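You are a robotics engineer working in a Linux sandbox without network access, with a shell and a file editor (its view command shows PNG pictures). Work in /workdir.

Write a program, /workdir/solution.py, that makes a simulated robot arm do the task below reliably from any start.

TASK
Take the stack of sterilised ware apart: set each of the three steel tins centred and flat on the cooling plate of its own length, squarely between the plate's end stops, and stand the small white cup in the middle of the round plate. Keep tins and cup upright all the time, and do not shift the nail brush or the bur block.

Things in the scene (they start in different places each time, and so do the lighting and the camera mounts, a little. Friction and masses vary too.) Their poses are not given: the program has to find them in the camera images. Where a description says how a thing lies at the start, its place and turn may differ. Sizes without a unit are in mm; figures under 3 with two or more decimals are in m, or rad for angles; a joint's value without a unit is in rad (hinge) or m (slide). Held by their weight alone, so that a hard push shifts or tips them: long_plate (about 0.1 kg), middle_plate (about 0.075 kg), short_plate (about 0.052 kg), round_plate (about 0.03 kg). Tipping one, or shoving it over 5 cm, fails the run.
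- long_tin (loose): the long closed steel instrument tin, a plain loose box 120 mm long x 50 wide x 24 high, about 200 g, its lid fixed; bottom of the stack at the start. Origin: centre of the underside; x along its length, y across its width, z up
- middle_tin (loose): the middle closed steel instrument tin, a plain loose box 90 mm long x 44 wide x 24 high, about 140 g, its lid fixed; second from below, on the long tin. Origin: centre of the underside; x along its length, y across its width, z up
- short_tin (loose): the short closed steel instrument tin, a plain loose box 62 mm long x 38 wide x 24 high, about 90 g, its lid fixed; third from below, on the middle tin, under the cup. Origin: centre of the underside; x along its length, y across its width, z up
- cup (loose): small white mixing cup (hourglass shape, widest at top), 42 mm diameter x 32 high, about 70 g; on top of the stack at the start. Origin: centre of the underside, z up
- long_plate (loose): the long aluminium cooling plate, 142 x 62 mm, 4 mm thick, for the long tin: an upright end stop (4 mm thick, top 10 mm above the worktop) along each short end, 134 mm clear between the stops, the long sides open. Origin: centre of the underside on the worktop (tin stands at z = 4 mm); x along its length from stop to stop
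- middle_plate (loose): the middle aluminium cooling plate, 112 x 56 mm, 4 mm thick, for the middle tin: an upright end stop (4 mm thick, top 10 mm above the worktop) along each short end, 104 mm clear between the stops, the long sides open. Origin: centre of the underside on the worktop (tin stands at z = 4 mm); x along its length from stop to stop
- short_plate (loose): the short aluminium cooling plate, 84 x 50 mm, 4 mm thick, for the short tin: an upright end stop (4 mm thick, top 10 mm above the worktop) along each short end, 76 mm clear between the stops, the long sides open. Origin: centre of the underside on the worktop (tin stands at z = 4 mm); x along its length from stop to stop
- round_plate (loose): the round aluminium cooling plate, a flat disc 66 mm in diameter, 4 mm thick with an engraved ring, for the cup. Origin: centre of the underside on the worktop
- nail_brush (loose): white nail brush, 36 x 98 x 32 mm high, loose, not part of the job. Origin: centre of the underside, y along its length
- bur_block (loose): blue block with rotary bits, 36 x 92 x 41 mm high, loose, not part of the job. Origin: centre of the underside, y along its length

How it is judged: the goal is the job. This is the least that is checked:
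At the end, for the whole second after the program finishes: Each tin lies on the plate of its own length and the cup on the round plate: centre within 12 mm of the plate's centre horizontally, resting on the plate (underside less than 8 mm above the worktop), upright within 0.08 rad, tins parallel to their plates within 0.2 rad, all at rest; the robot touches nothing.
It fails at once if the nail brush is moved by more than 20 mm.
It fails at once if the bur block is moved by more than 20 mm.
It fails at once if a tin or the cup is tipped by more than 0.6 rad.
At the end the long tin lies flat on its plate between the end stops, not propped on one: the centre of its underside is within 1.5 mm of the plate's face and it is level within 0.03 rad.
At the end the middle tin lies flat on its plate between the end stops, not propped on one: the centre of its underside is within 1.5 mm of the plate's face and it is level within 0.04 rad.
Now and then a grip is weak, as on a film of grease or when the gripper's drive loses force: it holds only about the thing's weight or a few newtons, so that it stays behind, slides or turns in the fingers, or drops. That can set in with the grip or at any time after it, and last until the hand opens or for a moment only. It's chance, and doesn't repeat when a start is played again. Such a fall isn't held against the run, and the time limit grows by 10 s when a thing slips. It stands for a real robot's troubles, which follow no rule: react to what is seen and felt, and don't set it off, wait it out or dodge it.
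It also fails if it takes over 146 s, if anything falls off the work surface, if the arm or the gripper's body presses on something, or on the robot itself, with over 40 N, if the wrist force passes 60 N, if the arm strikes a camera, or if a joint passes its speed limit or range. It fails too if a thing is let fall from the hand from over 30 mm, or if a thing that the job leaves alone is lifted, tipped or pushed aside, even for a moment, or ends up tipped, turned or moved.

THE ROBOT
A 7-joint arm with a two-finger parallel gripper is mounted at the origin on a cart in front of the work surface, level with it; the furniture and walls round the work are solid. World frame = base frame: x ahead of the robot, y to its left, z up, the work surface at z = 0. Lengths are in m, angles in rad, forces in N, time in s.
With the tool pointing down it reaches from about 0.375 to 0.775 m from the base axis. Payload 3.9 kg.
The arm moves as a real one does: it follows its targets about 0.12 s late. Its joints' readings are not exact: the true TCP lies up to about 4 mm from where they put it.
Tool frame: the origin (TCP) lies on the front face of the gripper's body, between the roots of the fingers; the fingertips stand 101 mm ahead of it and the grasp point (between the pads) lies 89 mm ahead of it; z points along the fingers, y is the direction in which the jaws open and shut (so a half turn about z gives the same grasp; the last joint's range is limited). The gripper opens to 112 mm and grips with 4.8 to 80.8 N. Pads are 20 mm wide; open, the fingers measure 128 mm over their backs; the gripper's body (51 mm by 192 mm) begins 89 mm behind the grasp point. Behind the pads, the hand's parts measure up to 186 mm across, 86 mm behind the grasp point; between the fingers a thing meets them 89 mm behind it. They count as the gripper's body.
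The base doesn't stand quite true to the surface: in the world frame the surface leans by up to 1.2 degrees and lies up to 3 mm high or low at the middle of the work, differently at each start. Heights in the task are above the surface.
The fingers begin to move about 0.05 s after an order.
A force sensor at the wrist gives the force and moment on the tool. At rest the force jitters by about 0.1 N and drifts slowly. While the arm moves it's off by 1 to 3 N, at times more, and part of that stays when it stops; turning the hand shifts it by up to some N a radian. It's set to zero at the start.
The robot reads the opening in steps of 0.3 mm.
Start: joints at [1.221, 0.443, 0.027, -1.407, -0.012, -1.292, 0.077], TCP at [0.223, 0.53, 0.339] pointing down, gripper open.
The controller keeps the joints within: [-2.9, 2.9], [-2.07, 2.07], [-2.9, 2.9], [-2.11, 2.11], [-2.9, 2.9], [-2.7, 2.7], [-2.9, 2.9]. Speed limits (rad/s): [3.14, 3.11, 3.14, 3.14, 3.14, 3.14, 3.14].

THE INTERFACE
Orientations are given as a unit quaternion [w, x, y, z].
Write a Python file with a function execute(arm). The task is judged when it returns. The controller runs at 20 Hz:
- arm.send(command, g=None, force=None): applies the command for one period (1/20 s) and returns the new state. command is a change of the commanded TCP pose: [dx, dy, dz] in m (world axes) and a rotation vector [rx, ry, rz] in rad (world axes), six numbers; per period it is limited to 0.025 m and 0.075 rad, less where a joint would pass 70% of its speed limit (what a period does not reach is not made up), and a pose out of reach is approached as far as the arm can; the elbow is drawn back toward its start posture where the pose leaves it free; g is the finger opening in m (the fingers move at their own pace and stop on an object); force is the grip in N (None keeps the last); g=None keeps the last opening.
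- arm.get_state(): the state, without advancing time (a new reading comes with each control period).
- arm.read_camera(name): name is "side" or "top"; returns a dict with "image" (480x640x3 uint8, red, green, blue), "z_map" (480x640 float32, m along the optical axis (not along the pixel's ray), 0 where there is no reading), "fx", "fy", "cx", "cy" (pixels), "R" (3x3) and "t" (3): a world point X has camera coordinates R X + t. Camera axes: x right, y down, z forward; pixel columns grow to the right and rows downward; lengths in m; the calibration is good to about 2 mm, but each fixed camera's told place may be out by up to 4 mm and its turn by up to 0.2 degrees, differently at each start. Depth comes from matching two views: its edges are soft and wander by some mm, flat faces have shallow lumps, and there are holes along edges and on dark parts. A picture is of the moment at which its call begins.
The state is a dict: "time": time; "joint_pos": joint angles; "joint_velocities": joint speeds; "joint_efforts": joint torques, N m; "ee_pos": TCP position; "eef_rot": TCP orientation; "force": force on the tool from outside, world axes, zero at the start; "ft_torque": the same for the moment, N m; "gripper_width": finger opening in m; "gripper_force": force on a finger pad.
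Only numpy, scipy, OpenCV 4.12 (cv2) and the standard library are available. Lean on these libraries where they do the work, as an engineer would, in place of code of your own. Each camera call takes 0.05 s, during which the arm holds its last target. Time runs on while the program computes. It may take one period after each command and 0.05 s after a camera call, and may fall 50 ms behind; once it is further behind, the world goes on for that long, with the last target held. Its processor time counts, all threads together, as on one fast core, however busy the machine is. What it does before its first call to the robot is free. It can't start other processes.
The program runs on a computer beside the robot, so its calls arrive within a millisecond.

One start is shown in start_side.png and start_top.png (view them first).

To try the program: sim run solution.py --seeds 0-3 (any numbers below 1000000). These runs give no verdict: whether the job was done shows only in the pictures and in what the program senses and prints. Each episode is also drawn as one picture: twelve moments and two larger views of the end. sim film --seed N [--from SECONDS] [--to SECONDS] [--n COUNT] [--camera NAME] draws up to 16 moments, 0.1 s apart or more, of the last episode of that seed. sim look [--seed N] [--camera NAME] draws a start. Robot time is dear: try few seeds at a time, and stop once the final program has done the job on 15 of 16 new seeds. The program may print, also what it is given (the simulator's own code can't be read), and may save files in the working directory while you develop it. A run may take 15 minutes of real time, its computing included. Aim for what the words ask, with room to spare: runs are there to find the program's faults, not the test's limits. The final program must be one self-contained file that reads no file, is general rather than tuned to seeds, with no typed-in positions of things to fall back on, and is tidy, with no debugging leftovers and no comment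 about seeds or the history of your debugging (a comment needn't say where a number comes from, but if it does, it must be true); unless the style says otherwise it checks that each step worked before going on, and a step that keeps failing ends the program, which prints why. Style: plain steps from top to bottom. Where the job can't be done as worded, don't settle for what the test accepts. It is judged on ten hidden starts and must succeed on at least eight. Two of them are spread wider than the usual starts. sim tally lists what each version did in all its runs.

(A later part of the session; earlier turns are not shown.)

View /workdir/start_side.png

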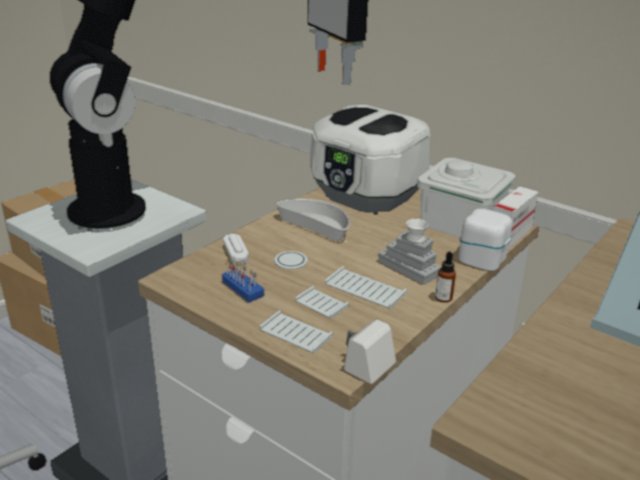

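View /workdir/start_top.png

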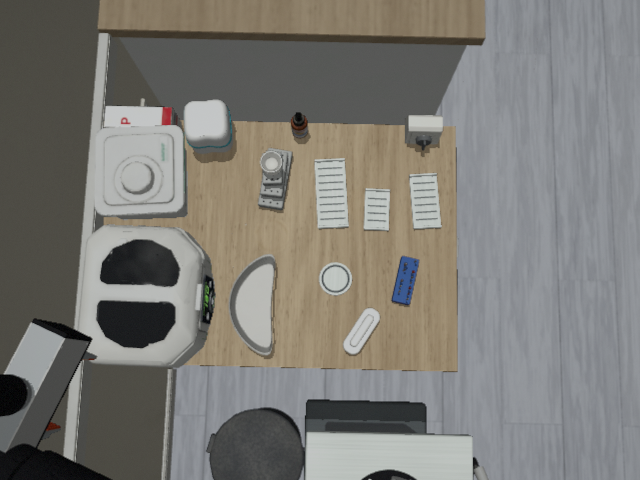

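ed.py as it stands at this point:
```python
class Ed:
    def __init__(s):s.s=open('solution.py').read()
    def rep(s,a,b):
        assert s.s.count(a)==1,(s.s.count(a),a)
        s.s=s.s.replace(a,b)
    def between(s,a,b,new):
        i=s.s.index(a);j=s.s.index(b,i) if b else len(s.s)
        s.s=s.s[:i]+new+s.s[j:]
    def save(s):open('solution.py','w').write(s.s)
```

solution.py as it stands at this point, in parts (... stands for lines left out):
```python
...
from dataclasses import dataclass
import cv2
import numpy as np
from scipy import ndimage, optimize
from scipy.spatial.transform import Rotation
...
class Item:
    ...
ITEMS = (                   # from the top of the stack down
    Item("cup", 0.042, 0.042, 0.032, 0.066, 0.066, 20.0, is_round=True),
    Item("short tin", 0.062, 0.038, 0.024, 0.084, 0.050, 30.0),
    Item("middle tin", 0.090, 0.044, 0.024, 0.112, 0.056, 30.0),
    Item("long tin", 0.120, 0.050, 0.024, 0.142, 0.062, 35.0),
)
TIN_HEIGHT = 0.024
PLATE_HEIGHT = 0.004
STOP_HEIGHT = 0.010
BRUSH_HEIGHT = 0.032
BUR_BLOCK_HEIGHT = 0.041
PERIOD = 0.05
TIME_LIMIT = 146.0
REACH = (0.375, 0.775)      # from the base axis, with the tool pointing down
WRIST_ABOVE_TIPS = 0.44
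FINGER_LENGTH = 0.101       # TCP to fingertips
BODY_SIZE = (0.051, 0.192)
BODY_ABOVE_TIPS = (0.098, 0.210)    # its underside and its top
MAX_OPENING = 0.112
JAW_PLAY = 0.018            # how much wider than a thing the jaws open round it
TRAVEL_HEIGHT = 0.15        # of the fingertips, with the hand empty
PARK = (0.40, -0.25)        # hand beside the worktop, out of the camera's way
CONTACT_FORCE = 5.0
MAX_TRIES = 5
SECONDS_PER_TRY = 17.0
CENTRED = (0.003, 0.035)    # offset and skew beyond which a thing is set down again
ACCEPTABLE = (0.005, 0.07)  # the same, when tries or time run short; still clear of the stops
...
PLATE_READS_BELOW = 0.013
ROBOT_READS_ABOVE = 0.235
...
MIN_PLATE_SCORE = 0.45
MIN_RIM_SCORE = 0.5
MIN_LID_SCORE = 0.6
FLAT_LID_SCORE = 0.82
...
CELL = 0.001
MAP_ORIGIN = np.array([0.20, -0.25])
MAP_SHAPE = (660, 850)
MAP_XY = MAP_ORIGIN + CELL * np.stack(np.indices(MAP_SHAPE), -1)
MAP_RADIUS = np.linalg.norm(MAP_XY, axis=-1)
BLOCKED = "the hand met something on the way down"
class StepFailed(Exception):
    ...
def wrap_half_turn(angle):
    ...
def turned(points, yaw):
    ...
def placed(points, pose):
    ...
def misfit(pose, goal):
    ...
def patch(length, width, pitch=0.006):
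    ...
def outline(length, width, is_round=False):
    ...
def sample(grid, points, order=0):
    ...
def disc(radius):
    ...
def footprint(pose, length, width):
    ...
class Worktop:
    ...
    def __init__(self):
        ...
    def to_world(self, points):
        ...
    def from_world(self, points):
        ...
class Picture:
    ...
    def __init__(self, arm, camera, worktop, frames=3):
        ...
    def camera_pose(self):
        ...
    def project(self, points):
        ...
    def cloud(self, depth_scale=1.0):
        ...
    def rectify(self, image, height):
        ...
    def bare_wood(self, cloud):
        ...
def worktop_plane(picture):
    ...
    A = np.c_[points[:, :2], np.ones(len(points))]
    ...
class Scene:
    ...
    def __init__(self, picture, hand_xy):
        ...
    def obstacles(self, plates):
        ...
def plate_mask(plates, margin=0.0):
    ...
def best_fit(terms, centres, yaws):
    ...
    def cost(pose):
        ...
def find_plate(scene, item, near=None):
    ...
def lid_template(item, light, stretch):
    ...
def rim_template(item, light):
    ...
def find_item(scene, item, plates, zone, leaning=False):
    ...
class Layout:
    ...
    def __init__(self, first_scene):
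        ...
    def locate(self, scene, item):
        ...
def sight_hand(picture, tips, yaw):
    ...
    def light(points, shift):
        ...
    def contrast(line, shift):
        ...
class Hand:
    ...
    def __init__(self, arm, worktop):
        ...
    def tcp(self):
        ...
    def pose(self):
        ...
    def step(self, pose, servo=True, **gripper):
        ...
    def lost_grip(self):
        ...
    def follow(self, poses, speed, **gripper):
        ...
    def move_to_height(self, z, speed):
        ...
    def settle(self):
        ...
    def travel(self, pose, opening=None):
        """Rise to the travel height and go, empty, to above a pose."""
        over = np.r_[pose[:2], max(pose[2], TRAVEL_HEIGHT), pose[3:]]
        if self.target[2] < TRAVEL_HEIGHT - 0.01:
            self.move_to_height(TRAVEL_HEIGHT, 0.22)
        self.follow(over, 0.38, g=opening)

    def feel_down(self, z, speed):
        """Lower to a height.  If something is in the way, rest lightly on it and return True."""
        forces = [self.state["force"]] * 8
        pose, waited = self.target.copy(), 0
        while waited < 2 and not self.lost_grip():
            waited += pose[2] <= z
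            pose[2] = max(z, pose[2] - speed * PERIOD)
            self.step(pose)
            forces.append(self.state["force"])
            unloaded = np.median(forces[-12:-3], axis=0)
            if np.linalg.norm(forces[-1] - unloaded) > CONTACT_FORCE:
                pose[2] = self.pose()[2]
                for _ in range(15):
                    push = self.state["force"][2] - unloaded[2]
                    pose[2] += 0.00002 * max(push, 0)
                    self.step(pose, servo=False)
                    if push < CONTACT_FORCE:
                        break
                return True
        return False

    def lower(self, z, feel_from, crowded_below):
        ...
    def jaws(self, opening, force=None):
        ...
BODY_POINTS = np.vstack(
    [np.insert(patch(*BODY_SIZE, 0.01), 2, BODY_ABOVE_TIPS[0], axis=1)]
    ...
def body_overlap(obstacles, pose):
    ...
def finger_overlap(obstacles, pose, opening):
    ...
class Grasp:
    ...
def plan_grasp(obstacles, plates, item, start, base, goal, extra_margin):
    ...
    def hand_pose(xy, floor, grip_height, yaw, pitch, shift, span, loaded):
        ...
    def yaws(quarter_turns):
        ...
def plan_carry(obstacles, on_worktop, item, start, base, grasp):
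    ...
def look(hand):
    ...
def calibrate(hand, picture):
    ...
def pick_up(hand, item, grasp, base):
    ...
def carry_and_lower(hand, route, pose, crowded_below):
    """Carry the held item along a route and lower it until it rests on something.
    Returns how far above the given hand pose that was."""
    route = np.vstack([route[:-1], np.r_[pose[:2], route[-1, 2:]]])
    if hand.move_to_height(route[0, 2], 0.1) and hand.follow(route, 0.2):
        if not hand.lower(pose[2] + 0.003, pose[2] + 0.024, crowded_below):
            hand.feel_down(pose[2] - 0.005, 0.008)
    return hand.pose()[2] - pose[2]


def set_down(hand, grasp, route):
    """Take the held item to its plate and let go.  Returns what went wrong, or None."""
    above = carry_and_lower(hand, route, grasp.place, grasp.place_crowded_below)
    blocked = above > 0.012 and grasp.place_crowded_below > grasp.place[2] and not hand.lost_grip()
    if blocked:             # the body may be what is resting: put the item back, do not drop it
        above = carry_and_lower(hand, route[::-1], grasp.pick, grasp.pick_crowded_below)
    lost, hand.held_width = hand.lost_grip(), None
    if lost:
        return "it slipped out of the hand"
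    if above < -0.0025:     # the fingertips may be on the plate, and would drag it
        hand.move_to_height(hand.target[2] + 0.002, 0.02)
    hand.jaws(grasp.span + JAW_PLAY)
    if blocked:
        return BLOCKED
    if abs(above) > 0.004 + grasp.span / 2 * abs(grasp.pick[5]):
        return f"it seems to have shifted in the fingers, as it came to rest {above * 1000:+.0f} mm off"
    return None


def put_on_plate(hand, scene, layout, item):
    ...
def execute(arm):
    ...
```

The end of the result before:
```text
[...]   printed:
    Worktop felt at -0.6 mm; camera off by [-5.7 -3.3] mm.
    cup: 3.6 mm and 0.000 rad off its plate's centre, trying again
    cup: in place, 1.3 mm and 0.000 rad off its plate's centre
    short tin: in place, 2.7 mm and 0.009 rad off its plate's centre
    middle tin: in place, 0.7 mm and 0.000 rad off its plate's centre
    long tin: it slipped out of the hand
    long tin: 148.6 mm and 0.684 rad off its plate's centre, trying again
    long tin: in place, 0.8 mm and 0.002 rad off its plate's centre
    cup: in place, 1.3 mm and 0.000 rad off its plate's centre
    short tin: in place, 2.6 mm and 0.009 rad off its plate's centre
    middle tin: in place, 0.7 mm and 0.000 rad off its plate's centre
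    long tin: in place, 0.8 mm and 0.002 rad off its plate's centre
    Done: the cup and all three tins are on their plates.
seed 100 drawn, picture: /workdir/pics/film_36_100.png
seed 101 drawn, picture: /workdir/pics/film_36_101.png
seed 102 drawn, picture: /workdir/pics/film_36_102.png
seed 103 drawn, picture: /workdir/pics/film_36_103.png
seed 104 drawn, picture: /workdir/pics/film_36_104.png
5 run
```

```bash
cd /workdir; sim film --seed 102 --from 76 --to 84 --n 16
```

View /workdir/pics/film_36_102.png

```text
picture: /workdir/pics/part_4_102.png
```

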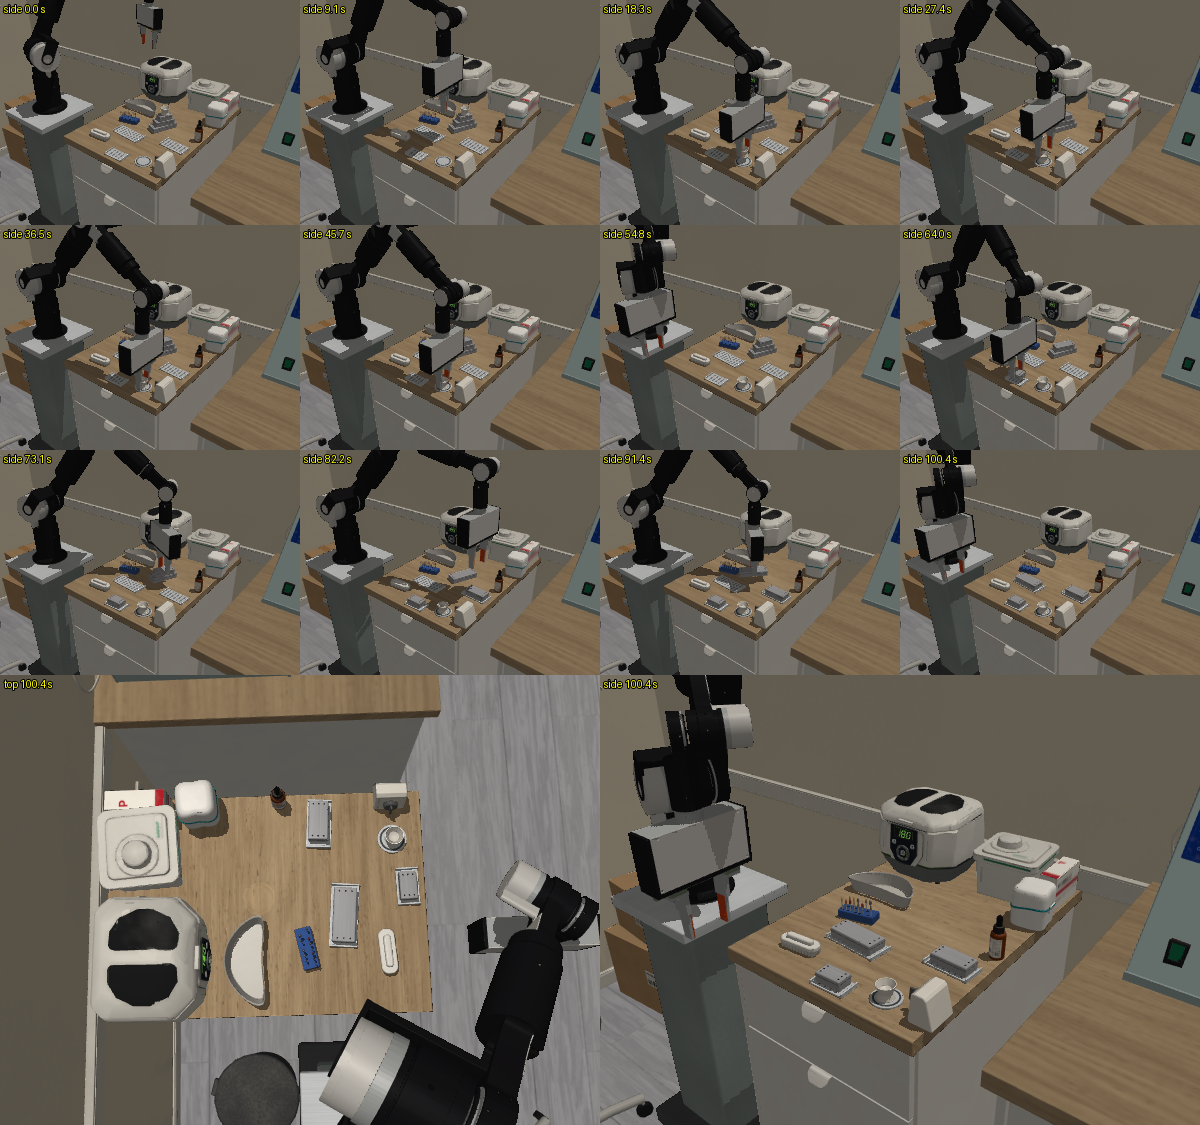

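```bash
cd /workdir; python3 - <<'E'
from ed import Ed
e=Ed()
e.rep("def feel_down(self, z, speed):","def feel_down(self, z, speed, force=CONTACT_FORCE):")
e.rep("- unloaded) > CONTACT_FORCE:","- unloaded) > force:")
e.rep("hand.feel_down(pose[2] - 0.005, 0.008)","hand.feel_down(pose[2] - 0.005, 0.008, CONTACT_FORCE / 2)")
e.rep('''        hand.move_to_height(hand.target[2] + 0.002, 0.02)
''','''        hand.move_to_height(hand.pose()[2] + 0.0025, 0.02)
        hand.settle()
''')
e.save()
E
f(){ grep -v "drawn" | awk '/in place/{l[++n]=$0;next} /^seed/{n=0} /Done/{s="    final:";for(i=n-3;i<=n;i++){split(l[i],a,"in place, ");split(a[2],b," ");s=s" "b[1]"mm/"b[4]};print s} {print}' | grep -v "printed:"; }; sim run solution.py --seeds 200-205 2>&1| f
```

```text
seed 200: ran (68.14 s, 2.79 s of it while the program computed)
  peaks (forces smoothed over 0.04 s; joint_speed as a share of its limit): {'wrist_N': 28.63, 'joint_speed': 0.31}
    Worktop felt at 2.1 mm; camera off by [-4.  -5.9] mm.
    short tin: it seems to have shifted in the fingers, as it came to rest -5 mm off
    final: 1.1mm/0.000 0.7mm/0.000 0.8mm/0.004 0.9mm/0.004
    Done: the cup and all three tins are on their plates.
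seed 201: ran (97.67 s, 3.22 s of it while the program computed)
  peaks (forces smoothed over 0.04 s; joint_speed as a share of its limit): {'wrist_N': 33.03, 'joint_speed': 0.44}
    Worktop felt at -1.9 mm; camera off by [-1.8 -1.2] mm.
    short tin: 3.3 mm and 0.013 rad off its plate's centre, trying again
    middle tin: 3.1 mm and 0.009 rad off its plate's centre, trying again
    final: 1.5mm/0.000 0.6mm/0.005 1.2mm/0.009 2.1mm/0.005
    Done: the cup and all three tins are on their plates.
seed 202: ran (67.64 s, 2.59 s of it while the program computed)
  peaks (forces smoothed over 0.04 s; joint_speed as a share of its limit): {'wrist_N': 28.23, 'joint_speed': 0.34}
    Worktop felt at -1.5 mm; camera off by [ 0.6 -4. ] mm.
    final: 2.3mm/0.000 0.7mm/0.005 1.2mm/0.003 2.1mm/0.000
    Done: the cup and all three tins are on their plates.
seed 203: ran (66.45 s, 2.75 s of it while the program computed)
  peaks (forces smoothed over 0.04 s; joint_speed as a share of its limit): {'wrist_N': 18.09, 'joint_speed': 0.53}
    Worktop felt at 3.1 mm; camera off by [-3.   2.2] mm.
    short tin: it seems to have shifted in the fingers, as it came to rest +7 mm off
    final: 1.0mm/0.000 1.7mm/0.003 1.1mm/0.003 1.2mm/0.001
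    Done: the cup and all three tins are on their plates.
seed 204: ran (69.22 s, 2.67 s of it while the program computed)
  peaks (forces smoothed over 0.04 s; joint_speed as a share of its limit): {'wrist_N': 30.62, 'joint_speed': 0.34}
    Worktop felt at 2.5 mm; camera off by [ 0.8 -4.9] mm.
    cup: it seems to have shifted in the fingers, as it came to rest -5 mm off
    final: 1.9mm/0.000 2.4mm/0.002 0.7mm/0.007 0.6mm/0.000
    Done: the cup and all three tins are on their plates.
seed 205: ran (66.68 s, 2.62 s of it while the program computed)
  peaks (forces smoothed over 0.04 s; joint_speed as a share of its limit): {'wrist_N': 30.03, 'joint_speed': 0.37}
    Worktop felt at 0.9 mm; camera off by [-2.5 -2.6] mm.
    final: 1.4mm/0.000 1.4mm/0.004 2.1mm/0.004 0.5mm/0.003
    Done: the cup and all three tins are on their plates.
6 run
```

```bash
cd /workdir; f(){ grep -v "drawn" | awk '/in place/{l[++n]=$0;next} /^seed/{n=0} /Done/{s="    final:";for(i=n-3;i<=n;i++){split(l[i],a,"in place, ");split(a[2],b," ");s=s" "b[1]"mm/"b[4]};print s} {print}' | grep -v "printed:"; }; sim run solution.py --seeds 206-210 2>&1| f;  sim run solution.py --seeds 211-215 2>&1| f
```

```text
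seed 206: ran (72.95 s, 2.85 s of it while the program computed)
  peaks (forces smoothed over 0.04 s; joint_speed as a share of its limit): {'wrist_N': 24.56, 'joint_speed': 0.63}
    Worktop felt at -1.3 mm; camera off by [-3.2 -4.8] mm.
    short tin: it slipped out of the hand
    short tin: 136.4 mm and 1.181 rad off its plate's centre, trying again
    final: 2.1mm/0.000 2.1mm/0.014 1.6mm/0.002 0.8mm/0.010
    Done: the cup and all three tins are on their plates.
seed 207: ran (70.64 s, 2.89 s of it while the program computed)
  peaks (forces smoothed over 0.04 s; joint_speed as a share of its limit): {'wrist_N': 27.56, 'joint_speed': 0.41}
    Worktop felt at 3.0 mm; camera off by [-4.3 -4.2] mm.
    final: 1.2mm/0.000 2.7mm/0.011 2.6mm/0.001 0.7mm/0.003
    Done: the cup and all three tins are on their plates.
seed 208: ran (67.16 s, 2.91 s of it while the program computed)
  peaks (forces smoothed over 0.04 s; joint_speed as a share of its limit): {'wrist_N': 29.22, 'joint_speed': 0.42}
    Worktop felt at 1.4 mm; camera off by [-2.5 -2.6] mm.
    final: 1.0mm/0.000 1.1mm/0.013 0.9mm/0.002 1.9mm/0.003
    Done: the cup and all three tins are on their plates.
seed 209: ran (67.65 s, 2.8 s of it while the program computed)
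  peaks (forces smoothed over 0.04 s; joint_speed as a share of its limit): {'wrist_N': 29.48, 'joint_speed': 0.54}
    Worktop felt at 2.5 mm; camera off by [-4.8 -6. ] mm.
    final: 0.5mm/0.000 1.1mm/0.007 2.9mm/0.001 0.5mm/0.005
    Done: the cup and all three tins are on their plates.
seed 210: ran (66.91 s, 2.66 s of it while the program computed)
  peaks (forces smoothed over 0.04 s; joint_speed as a share of its limit): {'wrist_N': 26.83, 'joint_speed': 0.33}
    Worktop felt at 0.3 mm; camera off by [-2.9 -9.3] mm.
    final: 0.6mm/0.000 1.2mm/0.006 0.6mm/0.008 1.0mm/0.006
    Done: the cup and all three tins are on their plates.
5 run
seed 211: ran (68.19 s, 2.79 s of it while the program computed)
  peaks (forces smoothed over 0.04 s; joint_speed as a share of its limit): {'wrist_N': 24.77, 'joint_speed': 0.33}
    Worktop felt at -0.6 mm; camera off by [-3.1 -4.1] mm.
    final: 1.1mm/0.000 1.2mm/0.002 2.0mm/0.007 1.1mm/0.000
    Done: the cup and all three tins are on their plates.
seed 212: ran (81.62 s, 3.57 s of it while the program computed)
  peaks (forces smoothed over 0.04 s; joint_speed as a share of its limit): {'wrist_N': 30.48, 'joint_speed': 0.29}
    Worktop felt at 4.7 mm; camera off by [-0.8 -2.7] mm.
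    short tin: it slipped out of the hand
    short tin: 145.3 mm and 0.665 rad off its plate's centre, trying again
    short tin: it slipped out of the hand
    short tin: 146.6 mm and 0.664 rad off its plate's centre, trying again
    final: 0.4mm/0.000 1.8mm/0.010 1.2mm/0.009 1.6mm/0.000
    Done: the cup and all three tins are on their plates.
seed 213: ran (71.74 s, 3.29 s of it while the program computed)
  peaks (forces smoothed over 0.04 s; joint_speed as a share of its limit): {'wrist_N': 30.76, 'joint_speed': 0.6}
    Worktop felt at 1.9 mm; camera off by [-2.8 -1.9] mm.
    final: 1.7mm/0.000 2.2mm/0.008 1.7mm/0.008 0.8mm/0.001
    Done: the cup and all three tins are on their plates.
seed 214: refused: no start without overlap: the arm at home: arm wrist1 and wall_y1 (wall_y1_c0) overlap by 1.84 mm
seed 215: ran (76.38 s, 3.08 s of it while the program computed)
  peaks (forces smoothed over 0.04 s; joint_speed as a share of its limit): {'wrist_N': 28.28, 'joint_speed': 0.51}
    Worktop felt at 0.6 mm; camera off by [-2.6 -0.9] mm.
    short tin: it slipped out of the hand
    short tin: 278.2 mm and 0.347 rad off its plate's centre, trying again
    final: 2.6mm/0.000 1.3mm/0.006 1.5mm/0.004 1.3mm/0.004
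    Done: the cup and all three tins are on their plates.
5 run; prints shown for 4 of 5 runs
```

```bash
cd /workdir; f(){ grep -v "drawn" | awk '/in place/{l[++n]=$0;next} /^seed/{n=0} /Done/{s="    final:";for(i=n-3;i<=n;i++){split(l[i],a,"in place, ");split(a[2],b," ");s=s" "b[1]"mm/"b[4]};print s} {print}' | grep -v "printed:"; }; sim run solution.py --seeds 216,12,21,30 2>&1| f
python3 - <<'E'
import cv2,glob,subprocess,numpy as np,os
T=[]
for s in [*range(200,214),215,216,12,21,30]:
    f=max(glob.glob(f'pics/film_*_{s}.png'),key=os.path.getmtime);end=cv2.imread(f)[675:1125,:600]
    subprocess.run(f'sim look --seed {s} --camera top',shell=True,capture_output=True)
    st=cv2.resize(cv2.imread(f'pics/look_{s}.png'),(600,450),interpolation=cv2.INTER_AREA)
    d=cv2.absdiff(st,end)
    t=np.hstack([end[100:370,170:450],np.clip(d[100:370,170:450]*3.,0,255).astype('u1')]).copy()
    T.append(cv2.putText(t,str(s),(3,18),0,.6,(0,0,255),2))
T+=[T[0]*0]*(-len(T)%4)
cv2.imwrite('m.png',np.vstack([np.hstack(T[i:i+4]) for i in range(0,len(T),4)]))
E
sim tally solution.py | tail -30
```

View /workdir/m.png

```text
seed 216: ran (64.39 s, 2.74 s of it while the program computed)
  peaks (forces smoothed over 0.04 s; joint_speed as a share of its limit): {'wrist_N': 29.87, 'joint_speed': 0.56}
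    Worktop felt at 3.2 mm; camera off by [-1.5  0.9] mm.
    final: 1.0mm/0.000 0.7mm/0.000 1.4mm/0.009 1.0mm/0.004
    Done: the cup and all three tins are on their plates.
seed 12: ran (97.0 s, 3.65 s of it while the program computed)
  peaks (forces smoothed over 0.04 s; joint_speed as a share of its limit): {'wrist_N': 26.63, 'joint_speed': 0.39}
    Worktop felt at 2.3 mm; camera off by [-2.6 -0.8] mm.
    short tin: 3.4 mm and 0.006 rad off its plate's centre, trying again
    middle tin: it slipped out of the hand
    middle tin: 303.0 mm and 0.464 rad off its plate's centre, trying again
    final: 2.3mm/0.000 0.7mm/0.005 1.6mm/0.004 2.5mm/0.005
    Done: the cup and all three tins are on their plates.
seed 21: ran (75.17 s, 2.97 s of it while the program computed)
  peaks (forces smoothed over 0.04 s; joint_speed as a share of its limit): {'wrist_N': 29.95, 'joint_speed': 0.6}
    Worktop felt at 2.8 mm; camera off by [1.5 0.3] mm.
    final: 2.7mm/0.000 0.8mm/0.003 0.9mm/0.000 2.6mm/0.007
    Done: the cup and all three tins are on their plates.
seed 30: ran (84.01 s, 3.06 s of it while the program computed)
  peaks (forces smoothed over 0.04 s; joint_speed as a share of its limit): {'wrist_N': 33.35, 'joint_speed': 0.41}
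    Worktop felt at 0.5 mm; camera off by [-5.8 -4.7] mm.
    middle tin: 3.1 mm and 0.001 rad off its plate's centre, trying again
    final: 1.1mm/0.000 1.5mm/0.013 0.8mm/0.003 2.3mm/0.008
    Done: the cup and all three tins are on their plates.
4 run
version 1, grab.py: 10 runs, on seeds 0-1,3-4,6,8-12; peak wrist force 0 N, highest fall 0 mm, largest shift of a thing to be left alone 0 mm
version 2, exp1.py: 1 runs, on seeds 0; peak wrist force 20 N, highest fall 0 mm, largest shift of a thing to be left alone 0 mm
version 3, exp2.py: 1 runs, on seeds 0; peak wrist force 1 N, highest fall 0 mm, largest shift of a thing to be left alone 0 mm
version 4, dev.py: 1 runs, on seeds 0; peak wrist force 37 N, highest fall 0 mm, largest shift of a thing to be left alone 0 mm
version 5, dev.py: 15 runs, on seeds 12,20-21,23,30,34-35,45; peak wrist force 61 N, highest fall 1 mm, largest shift of a thing to be left alone 172 mm
version 6, drop.py: 3 runs, on seeds 13-14,16; peak wrist force 32 N, highest fall 68 mm, largest shift of a thing to be left alone 0 mm
version 7, solution.py: 5 runs, on seeds 100-104; peak wrist force 32 N, highest fall 0 mm, largest shift of a thing to be left alone 0 mm
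version 8, solution.py as it stands: 19 runs, on seeds 12,21,30,200-213,215-216; peak wrist force 33 N, highest fall 1 mm, largest shift of a thing to be left alone 0 mm
[ WARN:0@1.997] global loadsave.cpp:275 findDecoder imread_('pics/look_200.png'): can't open/read file: check file path/integrity
Traceback (most recent call last):
  File "<stdin>", line 6, in <module>
cv2.error: OpenCV(4.12.0) /io/opencv/modules/imgproc/src/resize.cpp:4208: error: (-215:Assertion failed) !ssize.empty() in function 'resize'
```

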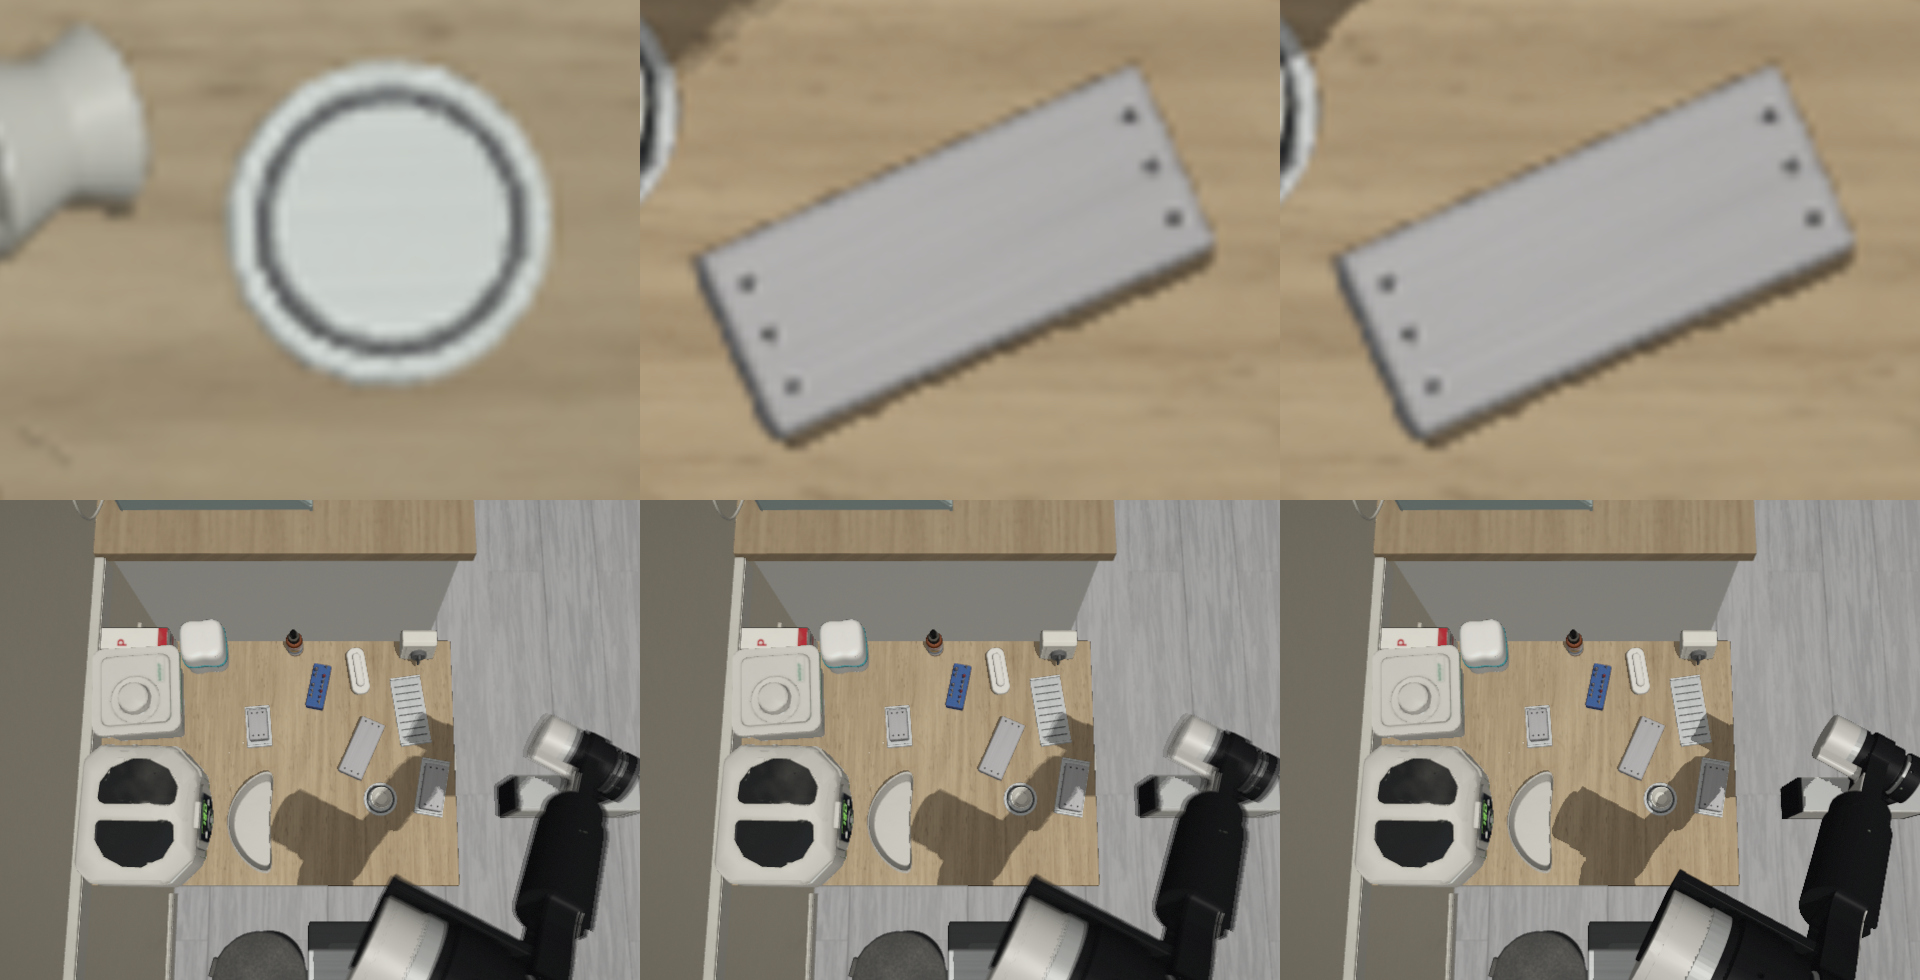

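```bash
cd /workdir; python3 - <<'E'
import cv2,glob,numpy as np,os
T=[]
for s in [*range(200,214),215,216,12,21,30]:
    f=max(glob.glob(f'pics/film_*_{s}.png'),key=os.path.getmtime);end=cv2.imread(f)[675:1125,:600]
    T.append(cv2.putText(cv2.resize(end[100:370,170:450],None,fx=1.45,fy=1.45,interpolation=cv2.INTER_CUBIC),str(s),(3,18),0,.6,(0,0,255),2))
T+=[T[0]*0]*(-len(T)%5)
cv2.imwrite('m3.png',np.vstack([np.hstack(T[i:i+5]) for i in range(0,len(T),5)]))
E
grep -n "print\|seed\|open(" solution.py; wc -l solution.py
```

View /workdir/m3.png

```text
129:def footprint(pose, length, width):
252:        mask |= footprint(pose, item.plate_length + 2 * margin, item.plate_width + 2 * margin)
293:        centres = footprint(near, 0.06, 0.06)
380:            print(f"{item.name}: its plate has shifted by {np.linalg.norm(offset) * 1000:.1f} mm")
575:    beside = np.where(footprint(start, item.length + 0.022, item.width + 0.022), 0, obstacles)
604:        over_plate = (footprint(start, 0.03, item.width + 0.036) & plate_mask(plates)).any()
626:    own = footprint(start, item.length + 0.024, item.width + 0.024)
691:    print(f"Worktop felt at {felt * 1000:.1f} mm; camera off by {(shift * 1000).round(1)} mm.")
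771:            print(f"{item.name}: in place, {report}")
778:            print(f"{item.name}: {report}, trying again")
789:            print(f"{item.name}: {trouble}")
817:        print("Done: the cup and all three tins are on their plates.")
819:        print("Stopped:", failure)
819 solution.py
```

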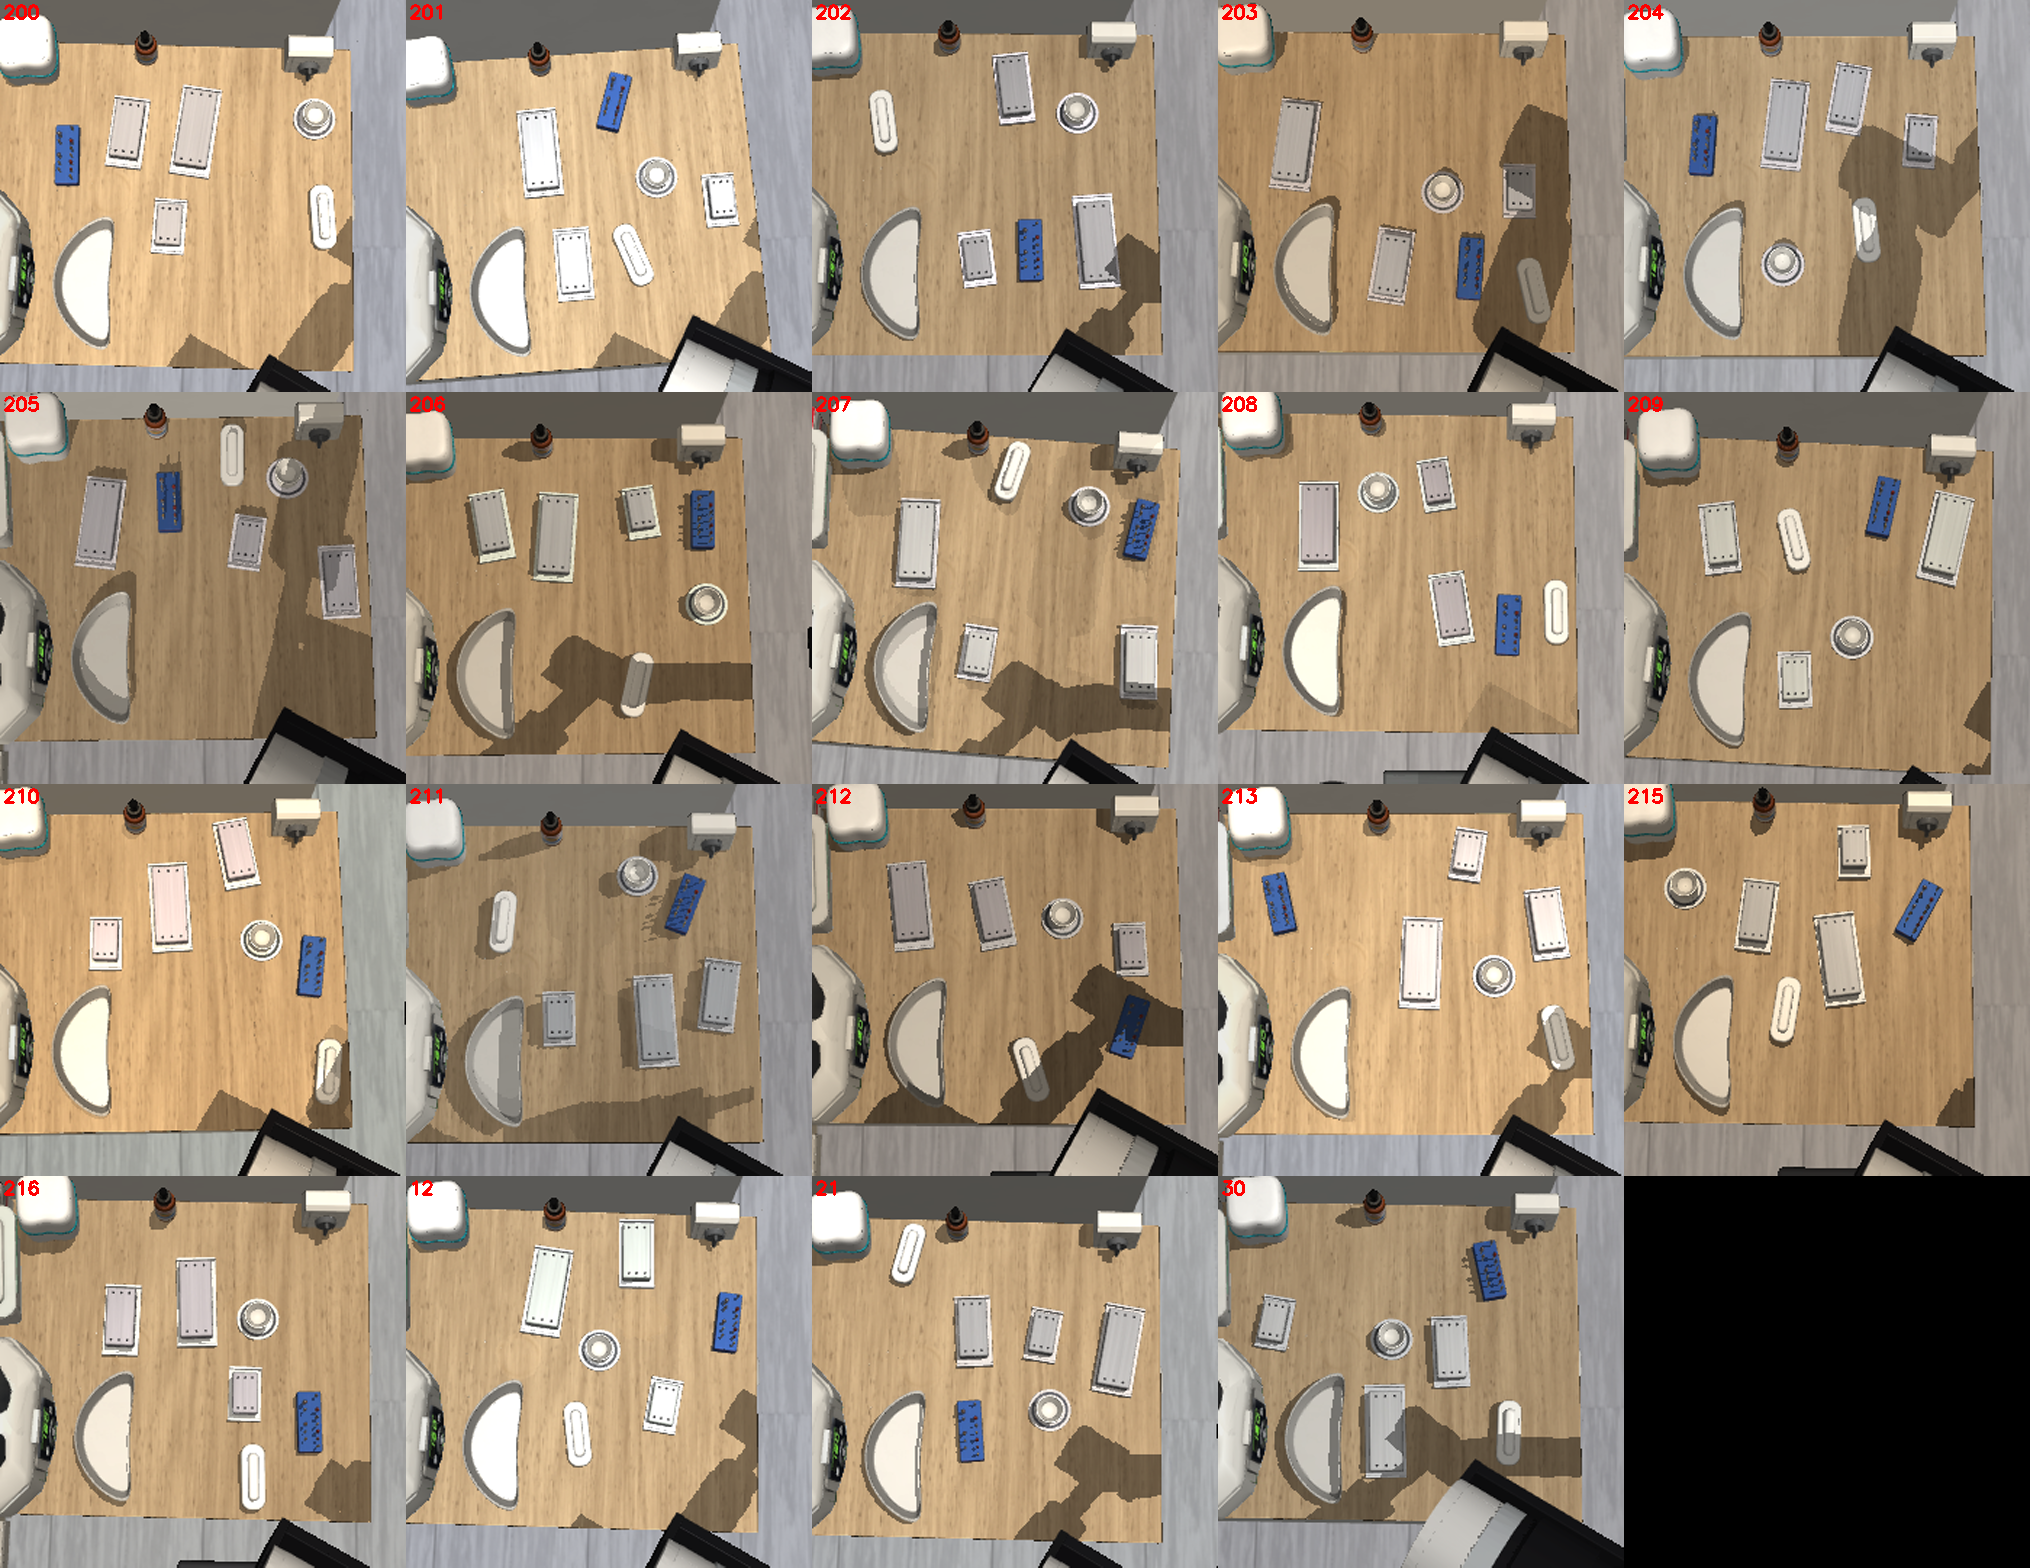

